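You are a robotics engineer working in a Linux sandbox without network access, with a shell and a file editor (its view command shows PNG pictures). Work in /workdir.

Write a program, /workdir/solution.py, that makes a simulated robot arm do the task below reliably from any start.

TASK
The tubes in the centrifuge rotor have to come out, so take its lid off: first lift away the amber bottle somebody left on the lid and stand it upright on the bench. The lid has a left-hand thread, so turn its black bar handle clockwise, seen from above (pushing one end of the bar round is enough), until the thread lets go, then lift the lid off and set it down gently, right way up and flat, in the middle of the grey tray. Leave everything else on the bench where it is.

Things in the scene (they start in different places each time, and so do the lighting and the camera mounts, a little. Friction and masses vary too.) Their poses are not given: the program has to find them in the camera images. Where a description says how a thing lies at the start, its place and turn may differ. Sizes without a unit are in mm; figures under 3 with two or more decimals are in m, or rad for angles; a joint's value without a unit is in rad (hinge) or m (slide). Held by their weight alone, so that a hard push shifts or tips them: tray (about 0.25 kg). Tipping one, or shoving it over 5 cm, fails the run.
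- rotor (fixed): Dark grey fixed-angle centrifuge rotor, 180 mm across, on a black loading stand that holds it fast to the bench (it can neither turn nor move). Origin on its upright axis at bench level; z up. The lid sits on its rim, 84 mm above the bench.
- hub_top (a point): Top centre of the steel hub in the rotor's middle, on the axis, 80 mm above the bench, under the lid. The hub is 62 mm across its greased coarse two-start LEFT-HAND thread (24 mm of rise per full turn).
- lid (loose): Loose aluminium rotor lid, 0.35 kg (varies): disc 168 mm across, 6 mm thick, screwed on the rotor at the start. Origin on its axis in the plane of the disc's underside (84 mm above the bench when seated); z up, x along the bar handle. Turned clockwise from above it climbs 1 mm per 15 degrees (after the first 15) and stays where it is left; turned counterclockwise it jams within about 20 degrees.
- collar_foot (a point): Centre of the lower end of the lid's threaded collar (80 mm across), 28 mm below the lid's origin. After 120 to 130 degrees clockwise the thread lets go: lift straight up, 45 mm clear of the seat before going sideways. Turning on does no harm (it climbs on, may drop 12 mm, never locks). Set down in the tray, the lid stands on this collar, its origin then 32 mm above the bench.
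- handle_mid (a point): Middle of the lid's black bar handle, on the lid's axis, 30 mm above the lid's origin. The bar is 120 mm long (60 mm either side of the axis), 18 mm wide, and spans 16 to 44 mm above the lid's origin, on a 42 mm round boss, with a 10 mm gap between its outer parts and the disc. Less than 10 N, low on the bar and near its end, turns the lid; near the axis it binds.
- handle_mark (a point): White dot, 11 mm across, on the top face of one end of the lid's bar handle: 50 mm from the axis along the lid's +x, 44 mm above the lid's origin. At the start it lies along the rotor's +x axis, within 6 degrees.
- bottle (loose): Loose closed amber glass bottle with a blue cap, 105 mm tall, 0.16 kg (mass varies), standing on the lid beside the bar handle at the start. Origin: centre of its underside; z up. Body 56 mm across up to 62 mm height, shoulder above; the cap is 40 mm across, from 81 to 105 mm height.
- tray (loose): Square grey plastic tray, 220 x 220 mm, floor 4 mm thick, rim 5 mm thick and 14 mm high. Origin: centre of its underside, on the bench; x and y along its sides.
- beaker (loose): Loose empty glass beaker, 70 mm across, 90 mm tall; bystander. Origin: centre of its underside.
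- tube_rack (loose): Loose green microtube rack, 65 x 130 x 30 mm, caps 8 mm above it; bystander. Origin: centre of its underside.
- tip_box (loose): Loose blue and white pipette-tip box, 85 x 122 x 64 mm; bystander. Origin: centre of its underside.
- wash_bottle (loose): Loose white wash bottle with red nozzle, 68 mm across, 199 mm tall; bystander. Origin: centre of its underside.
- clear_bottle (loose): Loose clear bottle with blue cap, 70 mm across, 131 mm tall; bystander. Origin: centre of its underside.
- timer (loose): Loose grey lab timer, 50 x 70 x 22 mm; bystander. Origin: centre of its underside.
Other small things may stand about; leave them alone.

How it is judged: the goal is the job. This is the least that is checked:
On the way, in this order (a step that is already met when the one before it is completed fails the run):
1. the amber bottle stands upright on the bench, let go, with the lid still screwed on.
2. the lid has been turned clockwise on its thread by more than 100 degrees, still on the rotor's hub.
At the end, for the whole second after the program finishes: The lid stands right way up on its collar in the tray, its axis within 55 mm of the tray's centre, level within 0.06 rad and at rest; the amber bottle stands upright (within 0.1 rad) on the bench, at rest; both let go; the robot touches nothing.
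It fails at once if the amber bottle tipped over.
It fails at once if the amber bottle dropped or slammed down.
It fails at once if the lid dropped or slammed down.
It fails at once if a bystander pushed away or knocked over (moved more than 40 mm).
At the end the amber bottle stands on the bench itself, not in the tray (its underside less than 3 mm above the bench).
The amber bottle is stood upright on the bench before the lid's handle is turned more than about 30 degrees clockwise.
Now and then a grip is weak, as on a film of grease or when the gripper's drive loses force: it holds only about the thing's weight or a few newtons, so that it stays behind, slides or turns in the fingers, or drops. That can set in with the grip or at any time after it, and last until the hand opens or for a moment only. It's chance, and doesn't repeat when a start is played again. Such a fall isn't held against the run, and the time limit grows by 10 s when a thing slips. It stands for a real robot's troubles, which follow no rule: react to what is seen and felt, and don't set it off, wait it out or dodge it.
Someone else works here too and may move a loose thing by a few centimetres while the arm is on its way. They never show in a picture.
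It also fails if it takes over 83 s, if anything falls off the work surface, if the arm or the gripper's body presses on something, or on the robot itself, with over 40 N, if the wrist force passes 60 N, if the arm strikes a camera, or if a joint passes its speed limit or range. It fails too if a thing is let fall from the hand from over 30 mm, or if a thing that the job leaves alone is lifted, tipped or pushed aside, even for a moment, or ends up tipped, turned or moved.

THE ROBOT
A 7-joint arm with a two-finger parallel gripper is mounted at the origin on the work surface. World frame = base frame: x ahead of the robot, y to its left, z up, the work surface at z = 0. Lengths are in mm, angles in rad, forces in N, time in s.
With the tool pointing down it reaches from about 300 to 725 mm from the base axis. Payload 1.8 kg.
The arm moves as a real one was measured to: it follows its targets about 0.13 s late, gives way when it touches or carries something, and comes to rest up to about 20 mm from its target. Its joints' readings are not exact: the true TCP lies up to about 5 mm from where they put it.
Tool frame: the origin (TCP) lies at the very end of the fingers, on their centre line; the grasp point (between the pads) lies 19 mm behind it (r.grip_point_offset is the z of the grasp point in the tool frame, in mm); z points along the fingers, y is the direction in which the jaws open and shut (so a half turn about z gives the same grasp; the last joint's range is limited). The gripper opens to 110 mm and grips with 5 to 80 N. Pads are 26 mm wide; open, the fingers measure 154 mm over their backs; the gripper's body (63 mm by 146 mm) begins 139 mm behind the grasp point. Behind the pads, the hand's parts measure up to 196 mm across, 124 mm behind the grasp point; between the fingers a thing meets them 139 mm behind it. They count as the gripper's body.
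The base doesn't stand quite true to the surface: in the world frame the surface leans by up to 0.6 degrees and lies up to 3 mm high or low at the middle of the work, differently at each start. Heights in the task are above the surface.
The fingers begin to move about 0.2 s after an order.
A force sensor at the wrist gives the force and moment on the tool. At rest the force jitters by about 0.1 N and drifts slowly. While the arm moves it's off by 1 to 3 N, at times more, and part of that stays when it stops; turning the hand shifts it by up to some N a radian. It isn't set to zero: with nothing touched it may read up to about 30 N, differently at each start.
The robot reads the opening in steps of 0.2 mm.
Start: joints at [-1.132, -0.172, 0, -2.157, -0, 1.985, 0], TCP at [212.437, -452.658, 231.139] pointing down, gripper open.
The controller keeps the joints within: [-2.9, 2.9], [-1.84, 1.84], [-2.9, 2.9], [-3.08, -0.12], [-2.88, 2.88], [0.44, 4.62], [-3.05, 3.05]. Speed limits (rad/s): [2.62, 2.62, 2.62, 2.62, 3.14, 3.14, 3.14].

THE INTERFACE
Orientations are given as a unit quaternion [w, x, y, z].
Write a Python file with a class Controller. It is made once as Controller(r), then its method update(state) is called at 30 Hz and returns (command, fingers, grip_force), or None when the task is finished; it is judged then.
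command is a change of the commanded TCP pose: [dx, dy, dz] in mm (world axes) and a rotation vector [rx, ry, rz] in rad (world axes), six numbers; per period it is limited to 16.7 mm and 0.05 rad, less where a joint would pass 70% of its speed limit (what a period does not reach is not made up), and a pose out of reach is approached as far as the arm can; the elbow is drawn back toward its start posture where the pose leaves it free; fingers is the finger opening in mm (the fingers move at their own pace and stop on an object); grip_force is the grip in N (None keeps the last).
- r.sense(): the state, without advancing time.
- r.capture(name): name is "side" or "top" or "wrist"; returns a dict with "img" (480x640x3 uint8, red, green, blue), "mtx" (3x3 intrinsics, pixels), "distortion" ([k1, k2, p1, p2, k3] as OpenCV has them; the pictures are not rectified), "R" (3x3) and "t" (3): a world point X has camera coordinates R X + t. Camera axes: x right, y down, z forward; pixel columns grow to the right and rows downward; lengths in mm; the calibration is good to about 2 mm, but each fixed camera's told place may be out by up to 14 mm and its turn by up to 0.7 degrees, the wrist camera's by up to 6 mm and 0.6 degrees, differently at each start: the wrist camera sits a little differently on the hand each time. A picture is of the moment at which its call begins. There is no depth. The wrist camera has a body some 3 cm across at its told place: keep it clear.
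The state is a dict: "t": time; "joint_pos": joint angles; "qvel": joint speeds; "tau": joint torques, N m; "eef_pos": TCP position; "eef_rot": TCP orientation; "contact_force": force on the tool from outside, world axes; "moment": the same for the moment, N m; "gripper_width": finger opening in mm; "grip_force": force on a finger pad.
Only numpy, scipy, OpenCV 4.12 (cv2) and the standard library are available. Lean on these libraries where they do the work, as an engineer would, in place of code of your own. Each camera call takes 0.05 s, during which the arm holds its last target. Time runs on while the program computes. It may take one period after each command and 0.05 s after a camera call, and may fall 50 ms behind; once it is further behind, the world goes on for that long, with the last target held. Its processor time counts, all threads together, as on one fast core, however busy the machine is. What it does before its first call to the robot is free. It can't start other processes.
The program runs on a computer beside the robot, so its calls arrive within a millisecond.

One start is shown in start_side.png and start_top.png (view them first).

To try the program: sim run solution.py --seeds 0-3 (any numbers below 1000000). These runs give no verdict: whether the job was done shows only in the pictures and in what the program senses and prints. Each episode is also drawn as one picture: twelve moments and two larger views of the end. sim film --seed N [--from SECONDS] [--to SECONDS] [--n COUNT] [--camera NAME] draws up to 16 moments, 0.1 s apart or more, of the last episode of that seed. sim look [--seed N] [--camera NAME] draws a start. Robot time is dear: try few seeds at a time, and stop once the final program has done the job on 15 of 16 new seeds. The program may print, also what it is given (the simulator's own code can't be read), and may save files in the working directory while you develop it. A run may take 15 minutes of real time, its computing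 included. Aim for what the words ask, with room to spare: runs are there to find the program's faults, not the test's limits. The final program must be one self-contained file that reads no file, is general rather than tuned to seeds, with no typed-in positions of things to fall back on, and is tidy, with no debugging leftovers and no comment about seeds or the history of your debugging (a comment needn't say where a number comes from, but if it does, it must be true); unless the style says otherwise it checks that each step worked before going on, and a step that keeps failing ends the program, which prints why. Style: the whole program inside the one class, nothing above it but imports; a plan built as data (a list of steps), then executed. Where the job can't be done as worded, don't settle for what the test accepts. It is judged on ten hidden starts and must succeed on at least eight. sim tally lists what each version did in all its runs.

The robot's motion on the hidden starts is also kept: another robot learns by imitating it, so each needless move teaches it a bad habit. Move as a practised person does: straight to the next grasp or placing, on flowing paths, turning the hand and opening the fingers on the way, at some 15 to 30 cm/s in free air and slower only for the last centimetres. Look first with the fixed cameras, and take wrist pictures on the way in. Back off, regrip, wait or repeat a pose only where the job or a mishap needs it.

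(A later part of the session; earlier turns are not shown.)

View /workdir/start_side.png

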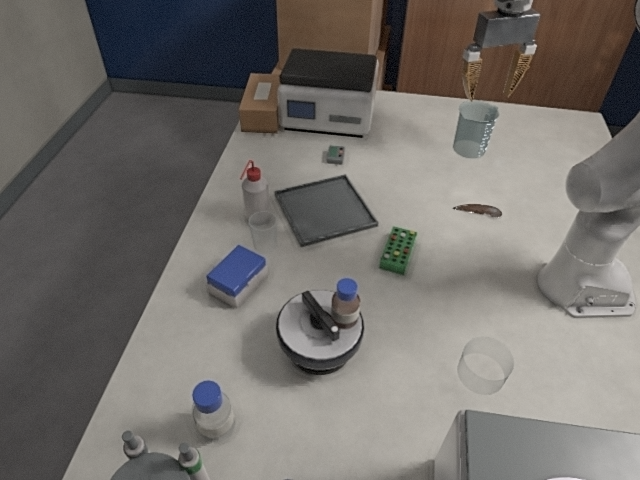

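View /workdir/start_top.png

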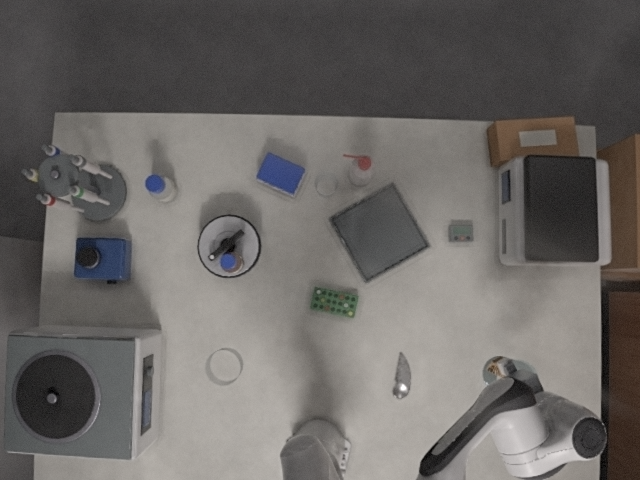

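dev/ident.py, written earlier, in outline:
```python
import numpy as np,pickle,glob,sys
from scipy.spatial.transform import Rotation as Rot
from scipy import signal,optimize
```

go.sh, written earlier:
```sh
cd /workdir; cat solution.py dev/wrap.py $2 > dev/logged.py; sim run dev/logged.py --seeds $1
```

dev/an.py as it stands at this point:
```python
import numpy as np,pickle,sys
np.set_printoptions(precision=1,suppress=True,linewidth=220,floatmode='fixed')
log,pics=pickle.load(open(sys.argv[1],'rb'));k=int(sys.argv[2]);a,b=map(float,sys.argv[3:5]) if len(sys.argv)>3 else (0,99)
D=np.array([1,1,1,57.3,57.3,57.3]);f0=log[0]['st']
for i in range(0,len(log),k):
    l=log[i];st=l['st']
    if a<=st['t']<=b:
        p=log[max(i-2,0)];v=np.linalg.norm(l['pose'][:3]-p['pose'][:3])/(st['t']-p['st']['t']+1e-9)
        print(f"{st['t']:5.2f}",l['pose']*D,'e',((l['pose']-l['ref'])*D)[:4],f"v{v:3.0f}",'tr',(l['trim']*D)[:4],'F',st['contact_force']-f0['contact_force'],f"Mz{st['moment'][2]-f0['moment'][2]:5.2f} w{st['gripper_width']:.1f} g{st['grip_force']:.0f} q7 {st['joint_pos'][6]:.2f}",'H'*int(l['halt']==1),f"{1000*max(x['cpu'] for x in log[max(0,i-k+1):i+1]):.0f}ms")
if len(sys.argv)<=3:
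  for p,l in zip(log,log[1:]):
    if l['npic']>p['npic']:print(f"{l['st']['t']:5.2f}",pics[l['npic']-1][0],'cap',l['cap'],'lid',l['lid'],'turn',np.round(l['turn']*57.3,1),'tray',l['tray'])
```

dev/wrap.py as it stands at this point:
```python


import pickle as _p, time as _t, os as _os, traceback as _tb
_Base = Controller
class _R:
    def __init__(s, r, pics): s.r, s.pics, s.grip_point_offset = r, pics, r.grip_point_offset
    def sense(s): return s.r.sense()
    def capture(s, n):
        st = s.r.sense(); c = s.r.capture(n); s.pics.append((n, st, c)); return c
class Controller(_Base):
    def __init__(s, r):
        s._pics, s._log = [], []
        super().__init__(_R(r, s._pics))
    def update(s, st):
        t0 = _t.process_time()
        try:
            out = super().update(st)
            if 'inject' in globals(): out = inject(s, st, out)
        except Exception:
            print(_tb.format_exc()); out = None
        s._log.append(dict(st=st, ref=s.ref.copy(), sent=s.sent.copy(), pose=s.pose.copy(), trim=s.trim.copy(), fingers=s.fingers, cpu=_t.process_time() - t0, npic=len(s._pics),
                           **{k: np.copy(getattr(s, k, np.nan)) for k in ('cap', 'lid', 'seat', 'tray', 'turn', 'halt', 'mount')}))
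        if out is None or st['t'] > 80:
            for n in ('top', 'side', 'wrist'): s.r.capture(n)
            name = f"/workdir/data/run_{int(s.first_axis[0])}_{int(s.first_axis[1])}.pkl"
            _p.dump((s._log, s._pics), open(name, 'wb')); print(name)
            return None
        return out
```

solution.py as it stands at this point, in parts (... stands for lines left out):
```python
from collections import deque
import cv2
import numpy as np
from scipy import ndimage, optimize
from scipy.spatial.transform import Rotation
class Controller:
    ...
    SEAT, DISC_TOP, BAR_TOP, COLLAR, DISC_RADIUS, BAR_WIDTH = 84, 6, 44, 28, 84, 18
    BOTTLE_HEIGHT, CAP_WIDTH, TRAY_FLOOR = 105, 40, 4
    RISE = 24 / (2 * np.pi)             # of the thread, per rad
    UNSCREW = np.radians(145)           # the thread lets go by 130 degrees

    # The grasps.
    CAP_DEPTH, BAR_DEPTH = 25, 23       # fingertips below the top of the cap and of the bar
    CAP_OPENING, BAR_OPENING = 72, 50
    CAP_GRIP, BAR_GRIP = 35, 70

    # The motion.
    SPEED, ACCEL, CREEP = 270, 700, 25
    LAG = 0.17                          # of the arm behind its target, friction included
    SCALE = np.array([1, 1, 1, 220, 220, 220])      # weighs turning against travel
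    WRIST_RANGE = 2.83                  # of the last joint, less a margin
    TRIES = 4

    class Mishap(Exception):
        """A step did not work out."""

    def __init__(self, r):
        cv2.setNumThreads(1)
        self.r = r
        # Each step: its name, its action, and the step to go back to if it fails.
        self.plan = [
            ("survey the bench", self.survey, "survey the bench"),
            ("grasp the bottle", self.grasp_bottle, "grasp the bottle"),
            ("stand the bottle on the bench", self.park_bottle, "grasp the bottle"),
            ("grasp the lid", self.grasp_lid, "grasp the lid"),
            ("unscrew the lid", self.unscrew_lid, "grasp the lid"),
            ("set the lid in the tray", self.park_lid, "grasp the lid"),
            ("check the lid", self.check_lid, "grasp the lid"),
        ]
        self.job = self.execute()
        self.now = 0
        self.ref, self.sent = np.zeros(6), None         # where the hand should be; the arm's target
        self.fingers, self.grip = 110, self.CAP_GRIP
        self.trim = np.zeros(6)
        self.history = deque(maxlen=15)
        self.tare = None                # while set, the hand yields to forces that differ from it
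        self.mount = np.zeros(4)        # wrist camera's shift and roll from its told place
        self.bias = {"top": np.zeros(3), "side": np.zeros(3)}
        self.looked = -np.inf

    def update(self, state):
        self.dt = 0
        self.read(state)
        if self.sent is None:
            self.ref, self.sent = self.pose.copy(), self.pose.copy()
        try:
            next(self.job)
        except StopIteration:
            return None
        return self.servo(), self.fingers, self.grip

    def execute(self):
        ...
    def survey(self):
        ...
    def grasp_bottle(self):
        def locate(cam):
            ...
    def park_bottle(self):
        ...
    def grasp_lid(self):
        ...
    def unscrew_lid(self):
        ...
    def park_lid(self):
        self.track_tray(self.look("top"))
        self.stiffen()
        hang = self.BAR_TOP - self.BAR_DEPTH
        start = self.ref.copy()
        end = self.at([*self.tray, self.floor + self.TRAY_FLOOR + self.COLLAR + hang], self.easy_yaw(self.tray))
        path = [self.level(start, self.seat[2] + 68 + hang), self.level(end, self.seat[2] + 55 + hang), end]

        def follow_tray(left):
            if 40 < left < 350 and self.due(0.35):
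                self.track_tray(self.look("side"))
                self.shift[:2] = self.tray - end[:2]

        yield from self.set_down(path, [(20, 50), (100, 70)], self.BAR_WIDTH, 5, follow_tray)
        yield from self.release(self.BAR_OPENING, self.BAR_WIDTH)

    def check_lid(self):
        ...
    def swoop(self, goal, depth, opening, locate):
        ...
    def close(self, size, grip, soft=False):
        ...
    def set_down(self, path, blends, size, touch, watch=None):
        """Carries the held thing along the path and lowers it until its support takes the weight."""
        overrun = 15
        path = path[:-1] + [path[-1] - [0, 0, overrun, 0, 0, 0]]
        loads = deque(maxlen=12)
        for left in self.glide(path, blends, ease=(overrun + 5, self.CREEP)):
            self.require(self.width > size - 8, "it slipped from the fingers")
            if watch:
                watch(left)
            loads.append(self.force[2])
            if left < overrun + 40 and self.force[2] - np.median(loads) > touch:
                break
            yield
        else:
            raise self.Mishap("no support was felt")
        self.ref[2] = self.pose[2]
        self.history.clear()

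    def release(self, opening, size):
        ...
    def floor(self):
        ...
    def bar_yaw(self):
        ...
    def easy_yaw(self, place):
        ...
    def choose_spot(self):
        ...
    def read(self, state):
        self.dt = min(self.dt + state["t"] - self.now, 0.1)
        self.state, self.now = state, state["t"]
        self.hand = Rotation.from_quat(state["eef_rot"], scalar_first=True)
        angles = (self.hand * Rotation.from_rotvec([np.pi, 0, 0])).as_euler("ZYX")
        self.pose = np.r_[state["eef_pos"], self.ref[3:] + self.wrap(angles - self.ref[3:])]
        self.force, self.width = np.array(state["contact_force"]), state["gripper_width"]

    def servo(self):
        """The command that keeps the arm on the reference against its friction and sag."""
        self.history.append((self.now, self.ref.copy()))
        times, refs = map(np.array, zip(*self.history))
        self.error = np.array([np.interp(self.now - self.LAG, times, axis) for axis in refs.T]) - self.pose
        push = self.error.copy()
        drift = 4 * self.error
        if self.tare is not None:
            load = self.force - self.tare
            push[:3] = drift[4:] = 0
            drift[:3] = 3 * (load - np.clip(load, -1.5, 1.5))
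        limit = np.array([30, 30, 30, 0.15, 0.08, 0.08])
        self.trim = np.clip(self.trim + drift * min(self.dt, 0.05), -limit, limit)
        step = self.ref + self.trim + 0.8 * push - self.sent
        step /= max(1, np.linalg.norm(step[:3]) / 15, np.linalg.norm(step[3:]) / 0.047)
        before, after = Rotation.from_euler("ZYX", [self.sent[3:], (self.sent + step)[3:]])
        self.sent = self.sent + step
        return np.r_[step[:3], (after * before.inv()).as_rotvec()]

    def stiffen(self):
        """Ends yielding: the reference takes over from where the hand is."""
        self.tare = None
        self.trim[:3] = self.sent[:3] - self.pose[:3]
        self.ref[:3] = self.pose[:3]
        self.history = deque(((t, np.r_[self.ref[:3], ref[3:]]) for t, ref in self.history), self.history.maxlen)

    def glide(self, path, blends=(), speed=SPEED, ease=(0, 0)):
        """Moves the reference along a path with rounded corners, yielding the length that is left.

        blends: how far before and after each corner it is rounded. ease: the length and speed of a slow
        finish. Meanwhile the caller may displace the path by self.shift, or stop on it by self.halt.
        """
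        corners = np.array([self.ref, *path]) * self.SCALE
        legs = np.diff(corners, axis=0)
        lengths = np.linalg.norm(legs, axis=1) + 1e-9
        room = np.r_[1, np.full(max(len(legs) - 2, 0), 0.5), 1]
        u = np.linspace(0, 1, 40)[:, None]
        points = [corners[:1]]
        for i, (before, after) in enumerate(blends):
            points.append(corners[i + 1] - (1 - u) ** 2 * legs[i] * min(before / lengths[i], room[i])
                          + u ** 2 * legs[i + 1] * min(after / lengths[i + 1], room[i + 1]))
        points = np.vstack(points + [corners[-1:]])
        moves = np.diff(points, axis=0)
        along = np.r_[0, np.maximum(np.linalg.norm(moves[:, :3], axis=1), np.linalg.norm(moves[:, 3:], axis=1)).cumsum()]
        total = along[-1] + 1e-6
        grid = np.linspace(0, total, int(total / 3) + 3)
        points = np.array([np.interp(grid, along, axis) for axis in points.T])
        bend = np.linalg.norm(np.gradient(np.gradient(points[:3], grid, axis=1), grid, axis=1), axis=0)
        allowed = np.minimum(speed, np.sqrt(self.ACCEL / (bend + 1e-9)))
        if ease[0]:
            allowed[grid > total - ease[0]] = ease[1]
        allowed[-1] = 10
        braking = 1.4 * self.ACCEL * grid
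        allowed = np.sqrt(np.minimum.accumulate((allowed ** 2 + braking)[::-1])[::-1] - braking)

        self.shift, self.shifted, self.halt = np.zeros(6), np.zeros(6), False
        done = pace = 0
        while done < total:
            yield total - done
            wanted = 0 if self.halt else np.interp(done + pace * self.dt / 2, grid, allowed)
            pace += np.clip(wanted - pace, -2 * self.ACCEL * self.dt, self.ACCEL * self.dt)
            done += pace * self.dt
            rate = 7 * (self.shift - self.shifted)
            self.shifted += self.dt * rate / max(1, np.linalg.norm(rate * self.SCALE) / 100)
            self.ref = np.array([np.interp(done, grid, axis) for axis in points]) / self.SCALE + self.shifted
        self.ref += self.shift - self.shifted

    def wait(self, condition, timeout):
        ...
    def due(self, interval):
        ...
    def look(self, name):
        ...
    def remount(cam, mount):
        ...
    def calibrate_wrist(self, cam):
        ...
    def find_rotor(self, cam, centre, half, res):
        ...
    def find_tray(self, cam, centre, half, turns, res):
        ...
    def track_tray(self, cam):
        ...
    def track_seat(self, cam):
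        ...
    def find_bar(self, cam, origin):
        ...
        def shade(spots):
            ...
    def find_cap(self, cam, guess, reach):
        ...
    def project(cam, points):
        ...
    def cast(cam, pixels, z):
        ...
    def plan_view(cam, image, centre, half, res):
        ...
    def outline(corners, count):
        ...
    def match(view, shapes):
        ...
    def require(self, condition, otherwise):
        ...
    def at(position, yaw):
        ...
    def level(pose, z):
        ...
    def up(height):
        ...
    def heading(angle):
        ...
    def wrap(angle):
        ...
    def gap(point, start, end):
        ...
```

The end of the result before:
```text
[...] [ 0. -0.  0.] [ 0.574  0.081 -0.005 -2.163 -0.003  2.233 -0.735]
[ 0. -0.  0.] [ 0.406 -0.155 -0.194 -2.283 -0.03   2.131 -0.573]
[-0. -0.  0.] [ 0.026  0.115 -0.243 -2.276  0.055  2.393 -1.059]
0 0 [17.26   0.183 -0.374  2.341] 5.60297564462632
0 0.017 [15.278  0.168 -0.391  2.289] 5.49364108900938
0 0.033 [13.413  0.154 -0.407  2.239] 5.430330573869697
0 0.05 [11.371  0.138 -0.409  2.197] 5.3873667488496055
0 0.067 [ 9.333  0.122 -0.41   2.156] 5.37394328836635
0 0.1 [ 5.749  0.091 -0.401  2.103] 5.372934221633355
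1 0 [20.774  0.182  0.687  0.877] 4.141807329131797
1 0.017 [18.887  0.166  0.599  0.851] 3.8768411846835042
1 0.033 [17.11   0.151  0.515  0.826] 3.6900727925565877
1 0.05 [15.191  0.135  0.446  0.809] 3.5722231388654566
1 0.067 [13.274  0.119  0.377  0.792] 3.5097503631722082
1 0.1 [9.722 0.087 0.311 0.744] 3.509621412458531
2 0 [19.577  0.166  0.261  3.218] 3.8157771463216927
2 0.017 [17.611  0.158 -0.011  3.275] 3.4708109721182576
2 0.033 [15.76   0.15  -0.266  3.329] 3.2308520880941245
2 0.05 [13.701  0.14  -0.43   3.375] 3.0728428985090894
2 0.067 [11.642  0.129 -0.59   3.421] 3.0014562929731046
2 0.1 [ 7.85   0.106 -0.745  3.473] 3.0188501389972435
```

```bash
cd /workdir; cat > dev/ident2.py <<'E'
import sys;sys.path.insert(0,'dev')
from ident import *
L=348.3
def ik(qs,u,gain):
    q=qs.copy();out=[]
    for p in u:
        Rd=(Rot.from_euler('ZYX',p[3:])*Rot.from_rotvec([np.pi,0,0])).as_matrix()
        for it in range(3):
            x,R,J=fk(q,L)
            R=R@Rfix
            J=J.copy();J[:3]/=1000
            Jp=np.linalg.pinv(J)
            q=q+Jp@np.r_[(p[:3]-x)/1000,Rot.from_matrix(Rd@R.T).as_rotvec()]+(gain*(np.eye(7)-Jp@J)@(qs-q) if it==0 else 0)
        out.append(q)
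    return np.array(out)
log,_=pickle.load(open('data/run_467_297.pkl','rb'))
st=log[0]['st'];Rfix=fk(st['joint_pos'],L)[1].T@Rot.from_quat(st['eef_rot'],scalar_first=True).as_matrix()
if __name__=='__main__':
  runs=[([l['st'] for l in log],np.array([l['sent'] for l in log]))]
  for f in glob.glob('data/p1*'):
    lg,_=pickle.load(open(f,'rb'));runs.append(([l[0] for l in lg],np.array([np.r_[l[1],0,0] for l in lg])))
  for gain in (0.02,0.05,0.1,0.3):
    D=[]
    for k,(S,u) in enumerate(runs):
        t=np.array([s['t'] for s in S]);D.append((t,np.r_[t[1:]-1/30,t[-1]],np.array([s['joint_pos'] for s in S]),np.array([s['qvel'] for s in S]),ik(S[0]['joint_pos'],u,gain),k))
    for j in range(7):
      best=None
      for d in(0,.02,.04,.06,.08):
        A=[];b=[]
        for t,ts,q,v,qc,k in D:
            m=~((t>10.3)&(t<13.8))&(np.abs(v[:,j])>0.02)
            A.append(np.c_[np.gradient(v[:,j],t),v[:,j],np.sign(v[:,j]),np.ones(len(t))][m]);b.append((np.interp(t-d,ts,qc[:,j])-q[:,j])[m])
        A=np.vstack(A);b=np.concatenate(b);c=np.linalg.lstsq(A,b)[0];r=(A@c-b).std()*1000
        if best is None or r<best[0]:best=(r,d,c*[1000,1,1000,1000])
      print(gain,j+1,*best)
E
python3 dev/ident2.py
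```

```text
0.02 1 200.26146971353702 0.08 [ 127.626    0.778  110.123 -499.442]
0.02 2 19.141070321162264 0.08 [ 13.591   0.154  20.742 -20.154]
0.02 3 235.1382123975564 0 [ -49.173   -0.332 -101.229  318.294]
0.02 4 15.69749964120916 0.08 [ 8.98   0.151 14.94   2.083]
0.02 5 80.19609638114201 0.08 [-1.986  0.155 -3.74  17.101]
0.02 6 12.64026230536995 0.08 [ 3.256  0.099 10.984 -7.158]
0.02 7 39.4969203089854 0.08 [ 5.136  0.125 20.131 -1.243]
0.05 1 203.97232947128705 0.08 [ 123.853    0.799  126.179 -516.83 ]
0.05 2 18.10916414623186 0.08 [ 14.91    0.153  21.499 -18.885]
0.05 3 248.4080052825879 0 [-56.167  -0.393 -89.233 323.128]
0.05 4 15.489135237141596 0.08 [ 8.681  0.152 14.746  1.835]
0.05 5 74.99168875825882 0.08 [ 2.776  0.173 -8.805 11.447]
0.05 6 11.922510812133611 0.08 [ 3.321  0.104 10.681 -6.039]
0.05 7 38.22351628571933 0.06 [ 8.168  0.143 20.574  1.152]
0.1 1 208.60982095072393 0.08 [ 123.439    0.812  129.085 -522.559]
0.1 2 17.19496778151964 0.08 [ 15.349   0.146  22.99  -17.613]
0.1 3 255.65210128741367 0.02 [-58.68   -0.458 -79.175 325.573]
0.1 4 15.367819946533405 0.08 [ 8.546  0.153 14.48   1.673]
0.1 5 68.07862462708776 0.08 [  5.593   0.181 -14.635   6.036]
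0.1 6 12.029994278665182 0.08 [ 3.707  0.108 10.308 -5.646]
0.1 7 37.39506670838954 0.08 [ 7.114  0.125 19.327  2.19 ]
0.3 1 214.39157134812058 0.08 [ 128.815    0.826  128.777 -526.359]
0.3 2 18.498089380353125 0.08 [ 14.813   0.135  25.57  -16.451]
0.3 3 261.625069524842 0.08 [-58.733  -0.568 -70.118 326.098]
0.3 4 15.36527354937717 0.08 [ 8.52   0.155 14.128  1.639]
0.3 5 64.39664195342579 0.08 [  6.622   0.173 -19.688   0.943]
0.3 6 12.523855898431776 0.08 [ 4.152  0.109  9.652 -5.88 ]
0.3 7 39.437046803898745 0.08 [ 7.953  0.127 17.413  2.977]
```

```bash
cd /workdir; cat > dev/tune.py <<'E'
import numpy as np,itertools
s=1j*np.logspace(-1,1.9,400)
P=[(0.018,0.17,0.02),(0.011,0.125,0.06),(0.004,0.1,0.07),(0.024,0.18,0.02),(0.014,0.15,0.07)]
res=[]
for kp,ki,kd in itertools.product(np.arange(0,1.3,.1),np.arange(1,7,.25),np.arange(0,.16,.01)):
    C=kp+ki/s+kd*(1-np.exp(-s/30))*30
    Ms=max(np.abs(1/(1+C*np.exp(-s*(d+.017))/(1+b*s+a*s*s))).max() for a,b,d in P)
    res.append((Ms,kp,ki,kd))
res=np.array(res)
for m in(1.3,1.4,1.5,1.6,1.8):
    r=res[res[:,0]<m];r=r[r[:,2]==r[:,2].max()];print(m,r[r[:,0].argmin()])
print(res[(abs(res[:,1]-.8)<.01)&(res[:,2]==4)&(res[:,3]==0)])
E
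python3 dev/tune.py
```

```text
1.3 [1.25395194 0.2        2.         0.02      ]
1.4 [1.38834699 0.2        2.75       0.03      ]
1.5 [1.45315157 0.3        3.25       0.03      ]
1.6 [1.5940095 0.3       4.        0.04     ]
1.8 [1.76017263 0.5        5.         0.04      ]
[[2.8204132 0.8       4.        0.       ]]
```

```bash
cd /workdir; python3 - <<'E'
s=open('/workdir/solution.py').read()
a=s.index("    def servo(self):");b=s.index("    def glide(")
s=s[:a]+'''    def servo(self):
        """The command that keeps the arm on the smoothed reference in spite of its lag, friction and sag."""
        dt, rate = max(self.dt, 1 / 30), self.SMOOTHING
        behind, fade = self.smooth - self.ref, np.exp(-rate * dt)
        surge = (self.velocity + rate * behind) * dt
        velocity = (self.velocity - rate * surge) * fade
        lead = self.LAG * velocity + self.INERTIA * (velocity - self.velocity) / dt
        self.smooth, self.velocity = self.ref + (behind + surge) * fade, velocity

        error = self.smooth - self.DELAY * velocity - self.pose
        push, drift = 0.3 * error + 0.03 * (error - self.error) / dt, 3.2 * error
        self.error = error
        if self.tare is not None:
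            load = self.force - self.tare
            push[:3] = drift[4:] = 0
            drift[:3] = 3 * (load - np.clip(load, -1.5, 1.5))
        limit = np.array([30, 30, 30, 0.15, 0.08, 0.08])
        self.trim = np.clip(self.trim + drift * min(dt, 0.05), -limit, limit)

        step = self.smooth + lead + self.trim + push - self.sent
        step /= max(1, np.linalg.norm(step[:3]) / 16, np.linalg.norm(step[3:]) / 0.048)
        before, after = Rotation.from_euler("ZYX", [self.sent[3:], (self.sent + step)[3:]])
        self.sent = self.sent + step
        return np.r_[step[:3], (after * before.inv()).as_rotvec()]

    def stay(self):
        """Stops yielding or travelling: the reference takes over from where the hand is."""
        if self.tare is not None:
            self.trim[:3] = self.sent[:3] - self.pose[:3]
        self.tare = None
        self.ref[:3] = self.smooth[:3] = self.pose[:3]
        self.velocity[:3] = self.error[:3] = 0

'''+s[b:]
s=s.replace("self.stiffen()","self.stay()").replace("""        self.ref[2] = self.pose[2]
        self.history.clear()
""","""        self.stay()
""").replace("""        self.trim = np.zeros(6)
        self.history = deque(maxlen=15)
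""","""        self.trim, self.error, self.velocity = np.zeros((3, 6))
""").replace("self.ref, self.sent = self.pose.copy(), self.pose.copy()","self.ref, self.smooth, self.sent = np.tile(self.pose, (3, 1))")
s=s.replace("""    LAG = 0.17                          # of the arm behind its target, friction included
""","""    DELAY, LAG, INERTIA = 0.055, 0.13, 0.012        # the arm's response, in s, s and s^2
    SMOOTHING = 15                      # of the reference, in rad/s
""").replace("270, 700, 25","260, 650, 28").replace("ease=(overrun + 5,","ease=(overrun + 10,")
open('/workdir/solution.py','w').write(s)
s=open('dev/an.py').read()
s=s.replace("np.linalg.norm(l['pose'][:3]-p['pose'][:3])","np.linalg.norm(st['eef_pos']-p['st']['eef_pos'])").replace("((l['pose']-l['ref'])*D)[:4]","(l['error']*D)[:4]")
open('dev/an.py','w').write(s)
s=open('dev/wrap.py').read()
s=s.replace("'halt', 'mount'","'halt', 'mount', 'error'")
open('dev/wrap.py','w').write(s)
E
bash dev/go.sh 1-4
```

```text
seed 1: ran (19.27 s)
  peaks (forces smoothed over 0.04 s; joint_speed as a share of its limit): {'wrist_N': 12.6, 'joint_speed': 0.32}
  printed:
      0.2 s  done: survey the bench
      3.2 s  done: grasp the bottle
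      5.5 s  done: stand the bottle on the bench
      8.4 s  could not grasp the lid: the fingers closed to 26 mm
     11.8 s  could not grasp the lid: the wrist camera does not find it
     14.9 s  could not grasp the lid: the wrist camera does not find it
     17.8 s  could not grasp the lid: the wrist camera does not find it
    Giving up: 'grasp the lid' failed 4 times.
    /workdir/data/run_587_-279.pkl
seed 2: ran (17.95 s)
  peaks (forces smoothed over 0.04 s; joint_speed as a share of its limit): {'wrist_N': 14.27, 'joint_speed': 0.37}; upsets: ['tray was moved 19 mm at 13.9 s']
  printed:
      0.2 s  done: survey the bench
      3.9 s  done: grasp the bottle
      6.2 s  done: stand the bottle on the bench
      9.2 s  done: grasp the lid
     11.9 s  done: unscrew the lid
     15.6 s  done: set the lid in the tray
     16.5 s  done: check the lid
    /workdir/data/run_413_-273.pkl
seed 3: ran (17.08 s)
  peaks (forces smoothed over 0.04 s; joint_speed as a share of its limit): {'wrist_N': 7.03, 'joint_speed': 0.37}; upsets: ['tray was moved 25 mm at 12.5 s']
  printed:
      0.2 s  done: survey the bench
      3.3 s  done: grasp the bottle
      5.7 s  done: stand the bottle on the bench
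      8.3 s  done: grasp the lid
     11.1 s  done: unscrew the lid
     14.8 s  done: set the lid in the tray
     15.6 s  done: check the lid
    /workdir/data/run_482_-246.pkl
seed 4: ran (19.95 s)
  peaks (forces smoothed over 0.04 s; joint_speed as a share of its limit): {'wrist_N': 8.08, 'joint_speed': 0.36}
  printed:
      0.2 s  done: survey the bench
      5.1 s  done: grasp the bottle
      8.1 s  done: stand the bottle on the bench
     10.9 s  done: grasp the lid
     13.6 s  done: unscrew the lid
     17.6 s  done: set the lid in the tray
     18.5 s  done: check the lid
    /workdir/data/run_620_168.pkl
seed 1 drawn, picture: /workdir/pics/film_10_1.png
seed 2 drawn, picture: /workdir/pics/film_10_2.png
seed 3 drawn, picture: /workdir/pics/film_10_3.png
seed 4 drawn, picture: /workdir/pics/film_10_4.png
4 run
```

```bash
cd /workdir; python3 dev/an.py data/run_587_-279.pkl 3 2 9.5; python3 dev/an.py data/run_413_-273.pkl 1000
```

View /workdir/pics/film_10_1.png

```text
 2.00 [ 538.0 -344.0  246.3  -25.3   -0.1    0.7] e [-0.1 -1.8  0.9  0.2] v181 tr [ 1.7 -7.2  1.8  0.8] F [0.5 0.3 0.2] Mz-0.13 w72.0 g0 q7 -0.10  0ms
 2.15 [ 556.1 -342.2  230.0  -23.3    0.5    0.7] e [ 1.2 -1.3  4.9  0.4] v159 tr [ 2.2 -7.6  3.0  0.9] F [ 1.4  1.4 -0.7] Mz-0.14 w72.0 g0 q7 -0.11  29ms
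 2.25 [ 562.5 -341.2  220.0  -22.4    0.9    0.7] e [ 1.4 -1.2  5.0  0.3] v116 tr [ 2.7 -8.0  4.8  1.0] F [1.6 0.8 0.2] Mz-0.14 w72.0 g0 q7 -0.12  1ms
 2.40 [ 569.4 -342.3  205.2  -21.8    0.7    0.7] e [-1.7  0.2  0.7  0.2] v105 tr [ 2.3 -8.1  5.2  1.1] F [0.8 0.1 0.2] Mz-0.14 w72.0 g0 q7 -0.12  40ms
 2.50 [ 571.4 -343.8  197.9  -21.6    0.6    0.6] e [-3.3  1.6 -1.5  0.0] v 76 tr [ 1.4 -7.7  5.0  1.1] F [0.9 0.6 0.2] Mz-0.14 w72.0 g0 q7 -0.12  2ms
 2.60 [ 571.8 -344.7  190.6  -21.5    0.4    0.4] e [-3.8  2.3 -2.4 -0.1] v 73 tr [ 0.2 -7.0  4.2  1.1] F [-0.0  0.7  0.3] Mz-0.14 w72.0 g0 q7 -0.13  0ms
 2.70 [ 571.4 -344.6  183.0  -21.4    0.3    0.3] e [-3.6  2.1 -2.4 -0.1] v 77 tr [-1.0 -6.3  3.4  1.0] F [0.3 0.1 0.5] Mz-0.15 w72.0 g0 q7 -0.13  1ms
 2.80 [ 570.6 -344.1  176.1  -21.4    0.3    0.2] e [-2.9  1.5 -1.0 -0.1] v 66 tr [-2.0 -5.8  2.9  1.0] F [0.1 0.5 0.0] Mz-0.15 w72.0 g0 q7 -0.13  1ms
 2.90 [ 569.9 -343.9  172.0  -21.3    0.3    0.0] e [-2.3  1.3  0.5 -0.2] v 37 tr [-2.8 -5.4  2.9  1.0] F [-0.0  0.7 -0.4] Mz-0.15 w72.0 g0 q7 -0.13  1ms
 3.00 [ 569.8 -344.5  170.2  -21.4    0.2   -0.1] e [-2.2  1.9  1.4 -0.2] v 17 tr [-3.5 -4.8  3.3  0.9] F [-0.2  0.5  0.1] Mz-0.14 w72.0 g0 q7 -0.13  0ms
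 3.10 [ 569.8 -345.2  169.3  -21.4    0.2   -0.2] e [-2.2  2.6  1.9 -0.1] v 10 tr [-4.2 -4.1  3.9  0.9] F [0.1 0.5 0.1] Mz-0.14 w67.1 g0 q7 -0.13  1ms
 3.20 [ 569.4 -345.6  169.2  -21.3    0.2   -0.4] e [-1.8  3.0  2.0 -0.2] v  6 tr [-4.8 -3.2  4.5  0.8] F [ 0.1 -2.3 -1.3] Mz-0.10 w37.2 g35 q7 -0.13  12ms
 3.30 [ 568.5 -345.9  169.1  -21.3    0.2   -0.5] e [-0.9  3.2  1.8 -0.2] v  8 tr [-5.2 -2.1  5.1  0.8] F [ 0.2  0.3 -1.9] Mz-0.15 w37.2 g35 q7 -0.13  1ms
 3.40 [ 567.8 -346.1  170.1  -21.3    0.1   -0.6] e [-0.0  3.5  3.0 -0.2] v 15 tr [-5.2 -1.1  5.9  0.7] F [ 0.2  0.6 -2.8] Mz-0.15 w37.2 g35 q7 -0.13  1ms
 3.50 [ 567.6 -347.6  175.0  -21.3   -0.2   -0.9] e [-0.8  4.9  4.7 -0.2] v 59 tr [-5.4  0.3  7.3  0.6] F [ 0.8  0.8 -3.1] Mz-0.14 w37.2 g35 q7 -0.13  1ms
 3.60 [ 563.6 -348.8  182.5  -21.2   -0.3   -1.0] e [-1.7  6.1  4.2 -0.3] v 91 tr [-5.8  2.2  8.7  0.5] F [ 1.5  0.4 -2.8] Mz-0.14 w37.2 g35 q7 -0.14  0ms
 3.70 [ 553.6 -349.3  188.9  -21.2   -0.3   -0.9] e [-2.9  6.2  2.5 -0.3] v128 tr [-6.7  4.2  9.7  0.5] F [ 1.7 -0.0 -2.1] Mz-0.14 w37.2 g35 q7 -0.15  2ms
 3.80 [ 534.7 -348.4  192.4  -21.2    0.2   -0.7] e [-2.3  5.0  0.9 -0.3] v206 tr [-7.5  6.0 10.2  0.4] F [ 2.6  0.4 -1.7] Mz-0.14 w37.2 g35 q7 -0.18  1ms
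 3.90 [ 509.9 -347.8  194.5  -21.2    0.7   -0.4] e [-1.0  3.9 -0.4 -0.3] v253 tr [-8.0  7.3 10.2  0.3] F [-0.1  0.8 -2.4] Mz-0.14 w37.2 g35 q7 -0.20  1ms
 4.00 [ 484.6 -348.5  195.2  -21.3    0.7   -0.3] e [-0.1  4.1 -2.0 -0.2] v252 tr [-8.1  8.6  9.7  0.2] F [-0.4  0.4 -1.8] Mz-0.14 w37.2 g35 q7 -0.23  2ms
 4.10 [ 461.7 -348.2  191.4  -21.5    0.6   -0.2] e [ 1.2  3.3 -3.0 -0.0] v227 tr [-7.9  9.8  8.8  0.2] F [-1.2  0.2 -0.9] Mz-0.14 w37.2 g35 q7 -0.26  1ms
 4.20 [ 443.8 -346.2  181.7  -21.5    0.4   -0.2] e [ 2.4  0.8 -2.3  0.0] v202 tr [-7.2 10.3  7.9  0.2] F [-1.0 -0.1 -0.6] Mz-0.15 w37.2 g35 q7 -0.28  2ms
 4.30 [ 431.3 -343.6  166.2  -21.5    0.2   -0.1] e [ 2.6 -2.0 -0.6  0.0] v203 tr [-6.4 10.0  7.6  0.2] F [-0.1  0.7 -1.0] Mz-0.14 w37.2 g35 q7 -0.29  1ms
 4.40 [ 423.5 -341.3  146.2  -21.5    0.1   -0.1] e [ 3.1 -4.4  0.6 -0.0] v217 tr [-5.5  8.8  7.6  0.2] F [-0.5  0.7 -1.2] Mz-0.15 w37.2 g35 q7 -0.30  0ms
 4.50 [ 418.3 -338.8  127.6  -21.5    0.1   -0.1] e [ 5.3 -7.1  0.2 -0.0] v188 tr [-4.0  6.8  7.8  0.2] F [-0.3  1.4 -2.0] Mz-0.15 w37.2 g35 q7 -0.30  0ms
 4.60 [ 416.3 -337.9  113.1  -21.4    0.1   -0.0] e [ 6.4 -8.0 -1.5 -0.1] v139 tr [-2.1  4.3  7.5  0.1] F [ 0.5  0.6 -2.2] Mz-0.15 w37.2 g35 q7 -0.30  1ms
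 4.70 [ 416.6 -339.0  102.5  -21.4   -0.0    0.0] e [ 5.8 -6.9 -2.9 -0.1] v102 tr [-0.1  1.9  6.7  0.1] F [ 0.4  0.0 -3.0] Mz-0.15 w37.2 g35 q7 -0.31  0ms
 4.80 [ 417.7 -340.9   94.8  -21.5   -0.1    0.0] e [ 4.6 -5.0 -2.7 -0.0] v 75 tr [1.5 0.1 5.8 0.1] F [ 0.5  0.5 -2.0] Mz-0.14 w37.2 g35 q7 -0.31  0ms
 4.90 [ 418.5 -342.3   89.3  -21.5   -0.1    0.0] e [ 3.8 -3.6 -1.6 -0.0] v 54 tr [ 2.8 -1.2  5.1  0.1] F [ 0.1  0.4 -2.1] Mz-0.15 w37.2 g35 q7 -0.31  0ms
 5.00 [ 419.2 -343.2   85.2  -21.5   -0.1    0.0] e [ 3.1 -2.7 -0.8  0.0] v 41 tr [ 3.8 -2.1  4.8  0.1] F [-0.1 -0.0 -1.8] Mz-0.15 w37.2 g35 q7 -0.31  0ms
 5.10 [ 419.8 -343.7   81.8  -21.5   -0.1    0.0] e [ 2.5 -2.2 -0.4  0.0] v 33 tr [ 4.7 -2.9  4.6  0.1] F [ 0.3  0.8 -2.3] Mz-0.14 w37.2 g35 q7 -0.31  1ms
 5.20 [ 420.8 -344.4   79.7  -21.5   -0.2    0.0] e [-0.7  0.5  0.1  0.0] v 23 tr [ 4.9 -3.0  4.6  0.1] F [0.6 0.8 0.6] Mz-0.15 w37.2 g35 q7 -0.31  0ms
 5.30 [ 421.0 -344.8   79.9  -21.5   -0.3    0.0] e [-0.9  0.9 -0.1  0.0] v  2 tr [ 4.6 -2.7  4.6  0.1] F [ 0.5  0.2 -1.7] Mz-0.15 w37.2 g35 q7 -0.31  1ms
 5.40 [ 421.0 -344.8   79.9  -21.5   -0.3    0.0] e [-0.9  0.9 -0.1  0.0] v  0 tr [ 4.3 -2.4  4.6  0.1] F [0.3 0.4 0.2] Mz-0.14 w41.9 g0 q7 -0.31  1ms
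 5.50 [ 421.1 -344.9   79.9  -21.5   -0.3    0.0] e [-1.0  1.0 -0.2  0.0] v  0 tr [ 4.0 -2.1  4.5  0.2] F [0.3 0.5 0.0] Mz-0.15 w66.7 g0 q7 -0.31  0ms
 5.60 [ 421.2 -345.0   80.1  -21.5   -0.3    0.0] e [-1.1  1.1 -0.3  0.0] v  3 tr [ 3.6 -1.8  4.4  0.2] F [-0.1  0.8 -0.2] Mz-0.14 w71.4 g0 q7 -0.31  0ms
 5.70 [ 422.5 -346.1   81.8  -21.5   -0.4   -0.0] e [-2.4  2.2  1.4  0.0] v 30 tr [ 3.0 -1.2  4.6  0.2] F [ 0.1  0.5 -1.2] Mz-0.15 w72.0 g0 q7 -0.31  0ms
 5.80 [ 423.2 -346.8   88.4  -21.5   -0.3    0.0] e [-3.1  2.8  3.7  0.0] v 77 tr [ 2.1 -0.4  5.6  0.2] F [ 0.4  0.5 -1.7] Mz-0.15 w72.0 g0 q7 -0.31  0ms
 5.90 [ 423.5 -347.3  102.9  -21.6   -0.1    0.0] e [-3.5  3.4  4.7  0.0] v159 tr [1.0 0.6 7.0 0.2] F [-0.2  0.8 -1.6] Mz-0.14 w72.0 g0 q7 -0.31  0ms
 6.00 [ 423.9 -347.9  123.8  -21.6   -0.1   -0.0] e [-3.9  3.9  2.6  0.1] v216 tr [-0.2  1.8  8.2  0.2] F [-0.5 -0.7  0.4] Mz-0.15 w54.5 g0 q7 -0.31  1ms
 6.10 [ 424.7 -347.7  144.8  -21.5   -0.3   -0.2] e [-2.4  4.3 -1.1 -0.0] v205 tr [-1.2  3.2  8.2  0.2] F [-0.6  0.4  1.0] Mz-0.16 w50.6 g0 q7 -0.31  0ms
 6.20 [ 428.7 -345.4  161.4  -21.0   -0.5   -0.3] e [ 0.1  3.4 -3.6 -0.5] v167 tr [-1.4  4.4  7.3  0.1] F [-1.4  0.8  1.3] Mz-0.15 w50.1 g0 q7 -0.31  0ms
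 6.35 [ 444.8 -337.6  177.5  -20.9   -0.7   -0.3] e [ 3.0 -0.3 -5.2 -0.8] v162 tr [-0.1  4.8  5.6 -0.1] F [-0.4  0.3  0.3] Mz-0.15 w50.1 g0 q7 -0.28  14ms
 6.45 [ 459.0 -331.0  183.2  -21.3   -0.8   -0.2] e [ 4.7 -3.4 -6.0 -0.6] v174 tr [ 1.2  4.1  3.8 -0.3] F [-1.0  0.3 -0.2] Mz-0.15 w50.1 g0 q7 -0.25  1ms
 6.60 [ 491.8 -321.4  186.0  -21.6   -0.8    0.1] e [ 3.1 -6.1 -5.7 -0.6] v234 tr [ 3.0  2.1  1.4 -0.6] F [0.9 1.3 0.1] Mz-0.14 w50.1 g0 q7 -0.20  14ms
 6.70 [ 511.6 -317.1  183.4  -21.8   -0.5    0.5] e [ 2.0 -6.3 -2.3 -0.5] v203 tr [ 3.7  0.0  0.3 -0.7] F [-1.9 -1.3  0.3] Mz-0.14 w50.1 g0 q7 -0.17  1ms
 6.85 [ 545.4 -311.4  179.0  -22.2   -0.3    0.9] e [-0.0 -5.1  0.6 -0.2] v233 tr [ 4.4 -1.9  0.2 -0.8] F [ 1.4  1.1 -0.3] Mz-0.15 w50.1 g0 q7 -0.13  17ms
 6.95 [ 563.1 -308.3  173.9  -22.5   -0.1    1.2] e [-0.9 -4.5  2.7  0.0] v181 tr [ 4.1 -3.4  0.9 -0.8] F [-0.9  0.7  0.4] Mz-0.14 w50.1 g0 q7 -0.11  1ms
 7.10 [ 585.2 -305.4  163.7  -22.7    0.0    1.0] e [-1.5 -2.9  3.4 -0.0] v160 tr [ 3.8 -4.6  1.9 -0.8] F [0.9 1.0 0.3] Mz-0.15 w50.1 g0 q7 -0.08  19ms
 7.20 [ 592.9 -304.1  155.6  -22.8    0.3    0.9] e [-0.9 -2.4  4.0 -0.0] v107 tr [ 3.4 -5.4  3.2 -0.8] F [0.4 0.7 0.2] Mz-0.15 w50.1 g0 q7 -0.07  0ms
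 7.35 [ 596.5 -302.9  140.4  -22.9    0.9    0.7] e [ 1.5 -2.4  2.3 -0.0] v106 tr [ 3.8 -6.3  3.9 -0.8] F [-0.6  0.3 -0.6] Mz-0.15 w50.1 g0 q7 -0.06  20ms
 7.45 [ 598.6 -304.1  132.3  -22.8    0.9    0.6] e [ 0.3 -1.0  0.9 -0.0] v 81 tr [ 4.1 -6.8  4.4 -0.8] F [0.6 0.5 0.4] Mz-0.15 w50.1 g0 q7 -0.06  1ms
 7.55 [ 601.3 -305.5  125.9  -22.8    0.6    0.5] e [-2.2  0.4 -1.3  0.0] v 69 tr [ 3.6 -6.8  4.2 -0.8] F [ 0.2 -0.1  0.1] Mz-0.14 w50.1 g0 q7 -0.06  0ms
 7.65 [ 602.9 -306.4  119.5  -22.7    0.4    0.4] e [-3.8  1.3 -2.7  0.1] v 67 tr [ 2.5 -6.5  3.5 -0.8] F [ 0.4 -0.2  0.3] Mz-0.15 w50.1 g0 q7 -0.06  0ms
 7.75 [ 602.8 -306.3  113.2  -22.7    0.3    0.3] e [-3.7  1.2 -2.4  0.1] v 61 tr [ 1.3 -6.1  2.7 -0.8] F [ 0.2 -0.4  0.3] Mz-0.14 w50.1 g0 q7 -0.06  0ms
 7.85 [ 602.0 -305.8  109.2  -22.6    0.3    0.2] e [-2.9  0.7 -1.3  0.1] v 37 tr [ 0.3 -5.8  2.1 -0.7] F [-0.1  0.9 -0.4] Mz-0.15 w50.1 g0 q7 -0.06  0ms
 7.95 [ 601.8 -305.8  107.1  -22.6    0.2    0.1] e [-2.7  0.7 -0.4  0.1] v 18 tr [-0.6 -5.6  1.9 -0.7] F [0.6 0.4 0.1] Mz-0.15 w50.1 g0 q7 -0.06  1ms
 8.05 [ 601.7 -306.1  105.9  -22.6    0.1    0.0] e [-2.7  0.9  0.5  0.1] v 12 tr [-1.4 -5.3  2.0 -0.7] F [ 0.2  0.8 -0.0] Mz-0.14 w50.1 g0 q7 -0.06  1ms
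 8.15 [ 601.6 -306.4  105.0  -22.6    0.1   -0.0] e [-2.5  1.2  1.4  0.1] v  9 tr [-2.3 -5.0  2.3 -0.6] F [0.4 0.4 0.2] Mz-0.14 w50.1 g0 q7 -0.06  1ms
 8.25 [ 601.4 -306.6  104.3  -22.6    0.1   -0.1] e [-2.3  1.4  2.0  0.1] v  7 tr [-3.0 -4.5  2.9 -0.6] F [ 0.2  0.4 -0.0] Mz-0.14 w50.1 g0 q7 -0.06  0ms
 8.35 [ 601.2 -306.7  103.9  -22.6    0.1   -0.1] e [-2.2  1.5  2.3  0.1] v  4 tr [-3.7 -4.1  3.6 -0.6] F [0.2 0.4 0.1] Mz-0.15 w50.1 g0 q7 -0.06  1ms
 8.45 [ 600.9 -308.4  104.6  -22.5   -0.0   -0.4] e [-1.8  3.2  1.6  0.0] v 27 tr [-4.2 -3.7  4.1 -0.5] F [-2.8 -4.1  7.6] Mz-0.06 w25.6 g43 q7 -0.06  0ms
 8.60 [ 600.7 -306.6  106.0  -22.4   -0.1   -0.4] e [-1.6  1.5  0.0 -0.1] v 19 tr [-3.6 -2.1  2.7 -0.5] F [ 0.5  1.3 -1.2] Mz-0.12 w15.7 g78 q7 -0.06  21ms
 8.70 [ 601.0 -306.7  107.0  -22.4   -0.2   -0.4] e [-2.0  1.1  0.0 -0.1] v 13 tr [-3.2 -1.0  1.0 -0.6] F [ 0.1  1.0 -0.9] Mz-0.16 w17.1 g14 q7 -0.06  0ms
 8.85 [ 602.0 -307.5  110.9  -22.4   -0.5   -0.5] e [-3.3  1.0  4.8 -0.0] v 31 tr [-2.6 -0.0 -1.3 -0.6] F [ 0.6 -0.0 -0.2] Mz-0.14 w43.3 g0 q7 -0.06  23ms
 8.95 [ 601.5 -307.4  116.8  -22.4   -0.6   -0.6] e [-2.9  0.9  8.3 -0.2] v 68 tr [-2.2  0.8 -3.6 -0.6] F [-0.1  0.5 -1.9] Mz-0.14 w49.3 g0 q7 -0.06  0ms
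 9.10 [ 601.0 -306.5  135.9  -22.5   -0.6   -0.7] e [-2.7  0.4 10.7 -0.3] v134 tr [-1.6  1.8 -5.8 -0.7] F [ 0.2 -0.0  0.6] Mz-0.15 w50.1 g0 q7 -0.05  23ms
 9.20 [ 600.7 -305.6  147.6  -22.6   -0.8   -0.8] e [-2.5 -0.2 10.7 -0.3] v114 tr [-1.2  2.7 -7.5 -0.8] F [0.6 0.8 0.6] Mz-0.15 w50.1 g0 q7 -0.05  1ms
 9.35 [ 600.7 -304.4  160.6  -22.7   -0.8   -0.9] e [-2.5 -1.2 12.3 -0.3] v 82 tr [-0.6  3.8 -9.4 -0.9] F [0.0 0.0 1.0] Mz-0.15 w50.1 g0 q7 -0.05  20ms
 9.45 [ 600.9 -303.7  163.9  -22.7   -0.8   -0.9] e [-2.9 -1.9 14.9 -0.2] v 27 tr [ -0.2   4.7 -11.0  -1.0] F [0.0 0.5 1.2] Mz-0.14 w50.1 g0 q7 -0.05  0ms
 0.00 [ 212.4 -452.6  230.5  -64.9    0.1   -0.0] e [-0.0 -0.0 -0.0  0.0] v  0 tr [-0.0 -0.0 -0.0  0.0] F [0.0 0.0 0.0] Mz 0.00 w110.6 g0 q7 0.00  116ms
 2.02 wrist cap [ 450.6 -287.2  192.6] lid [ 403.7 -277.6   81.6] turn 263.0 tray [570.7  95.4]
 2.27 wrist cap [ 450.4 -287.5  192.2] lid [ 403.7 -277.6   81.2] turn 263.0 tray [570.7  95.4]
 2.52 wrist cap [ 450.5 -287.6  192.0] lid [ 403.9 -277.3   81.0] turn 263.0 tray [570.9  95.7]
 2.77 wrist cap [ 450.5 -288.1  191.8] lid [ 403.8 -277.4   80.8] turn 263.0 tray [570.8  95.6]
 3.02 wrist cap [ 450.1 -287.9  191.1] lid [ 403.4 -277.3   80.1] turn 263.5 tray [570.4  95.7]
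 6.97 wrist cap [ 585.5 -262.6  101.1] lid [ 403.4 -277.3   80.1] turn 263.5 tray [570.4  95.7]
 7.22 wrist cap [ 585.5 -262.6  101.1] lid [ 399.9 -277.0   76.8] turn 268.5 tray [566.9  96.0]
 7.47 wrist cap [ 585.5 -262.6  101.1] lid [ 402.1 -277.2   80.3] turn 99.5 tray [569.1  95.8]
 7.72 wrist cap [ 585.5 -262.6  101.1] lid [ 402.6 -277.3   80.7] turn 262.5 tray [569.6  95.7]
 7.97 wrist cap [ 585.5 -262.6  101.1] lid [ 403.0 -277.5   80.7] turn 263.0 tray [570.0  95.5]
11.88 top cap [ 585.5 -262.6  101.1] lid [ 403.0 -277.5   80.7] turn 121.3 tray [570.0  95.5]
13.07 side cap [ 585.5 -262.6  101.1] lid [ 403.0 -277.5   80.7] turn 121.3 tray [570.0  95.5]
13.45 side cap [ 585.5 -262.6  101.1] lid [ 403.0 -277.5   80.7] turn 121.3 tray [570.0  95.5]
13.80 side cap [ 585.5 -262.6  101.1] lid [ 403.0 -277.5   80.7] turn 121.3 tray [570.0  95.5]
14.18 side cap [ 585.5 -262.6  101.1] lid [ 403.0 -277.5   80.7] turn 121.3 tray [588.0  86.5]
14.53 side cap [ 585.5 -262.6  101.1] lid [ 403.0 -277.5   80.7] turn 121.3 tray [585.0  86.5]
16.45 wrist cap [ 585.5 -262.6  101.1] lid [ 403.0 -277.5   80.7] turn 121.3 tray [585.0  86.5]
```

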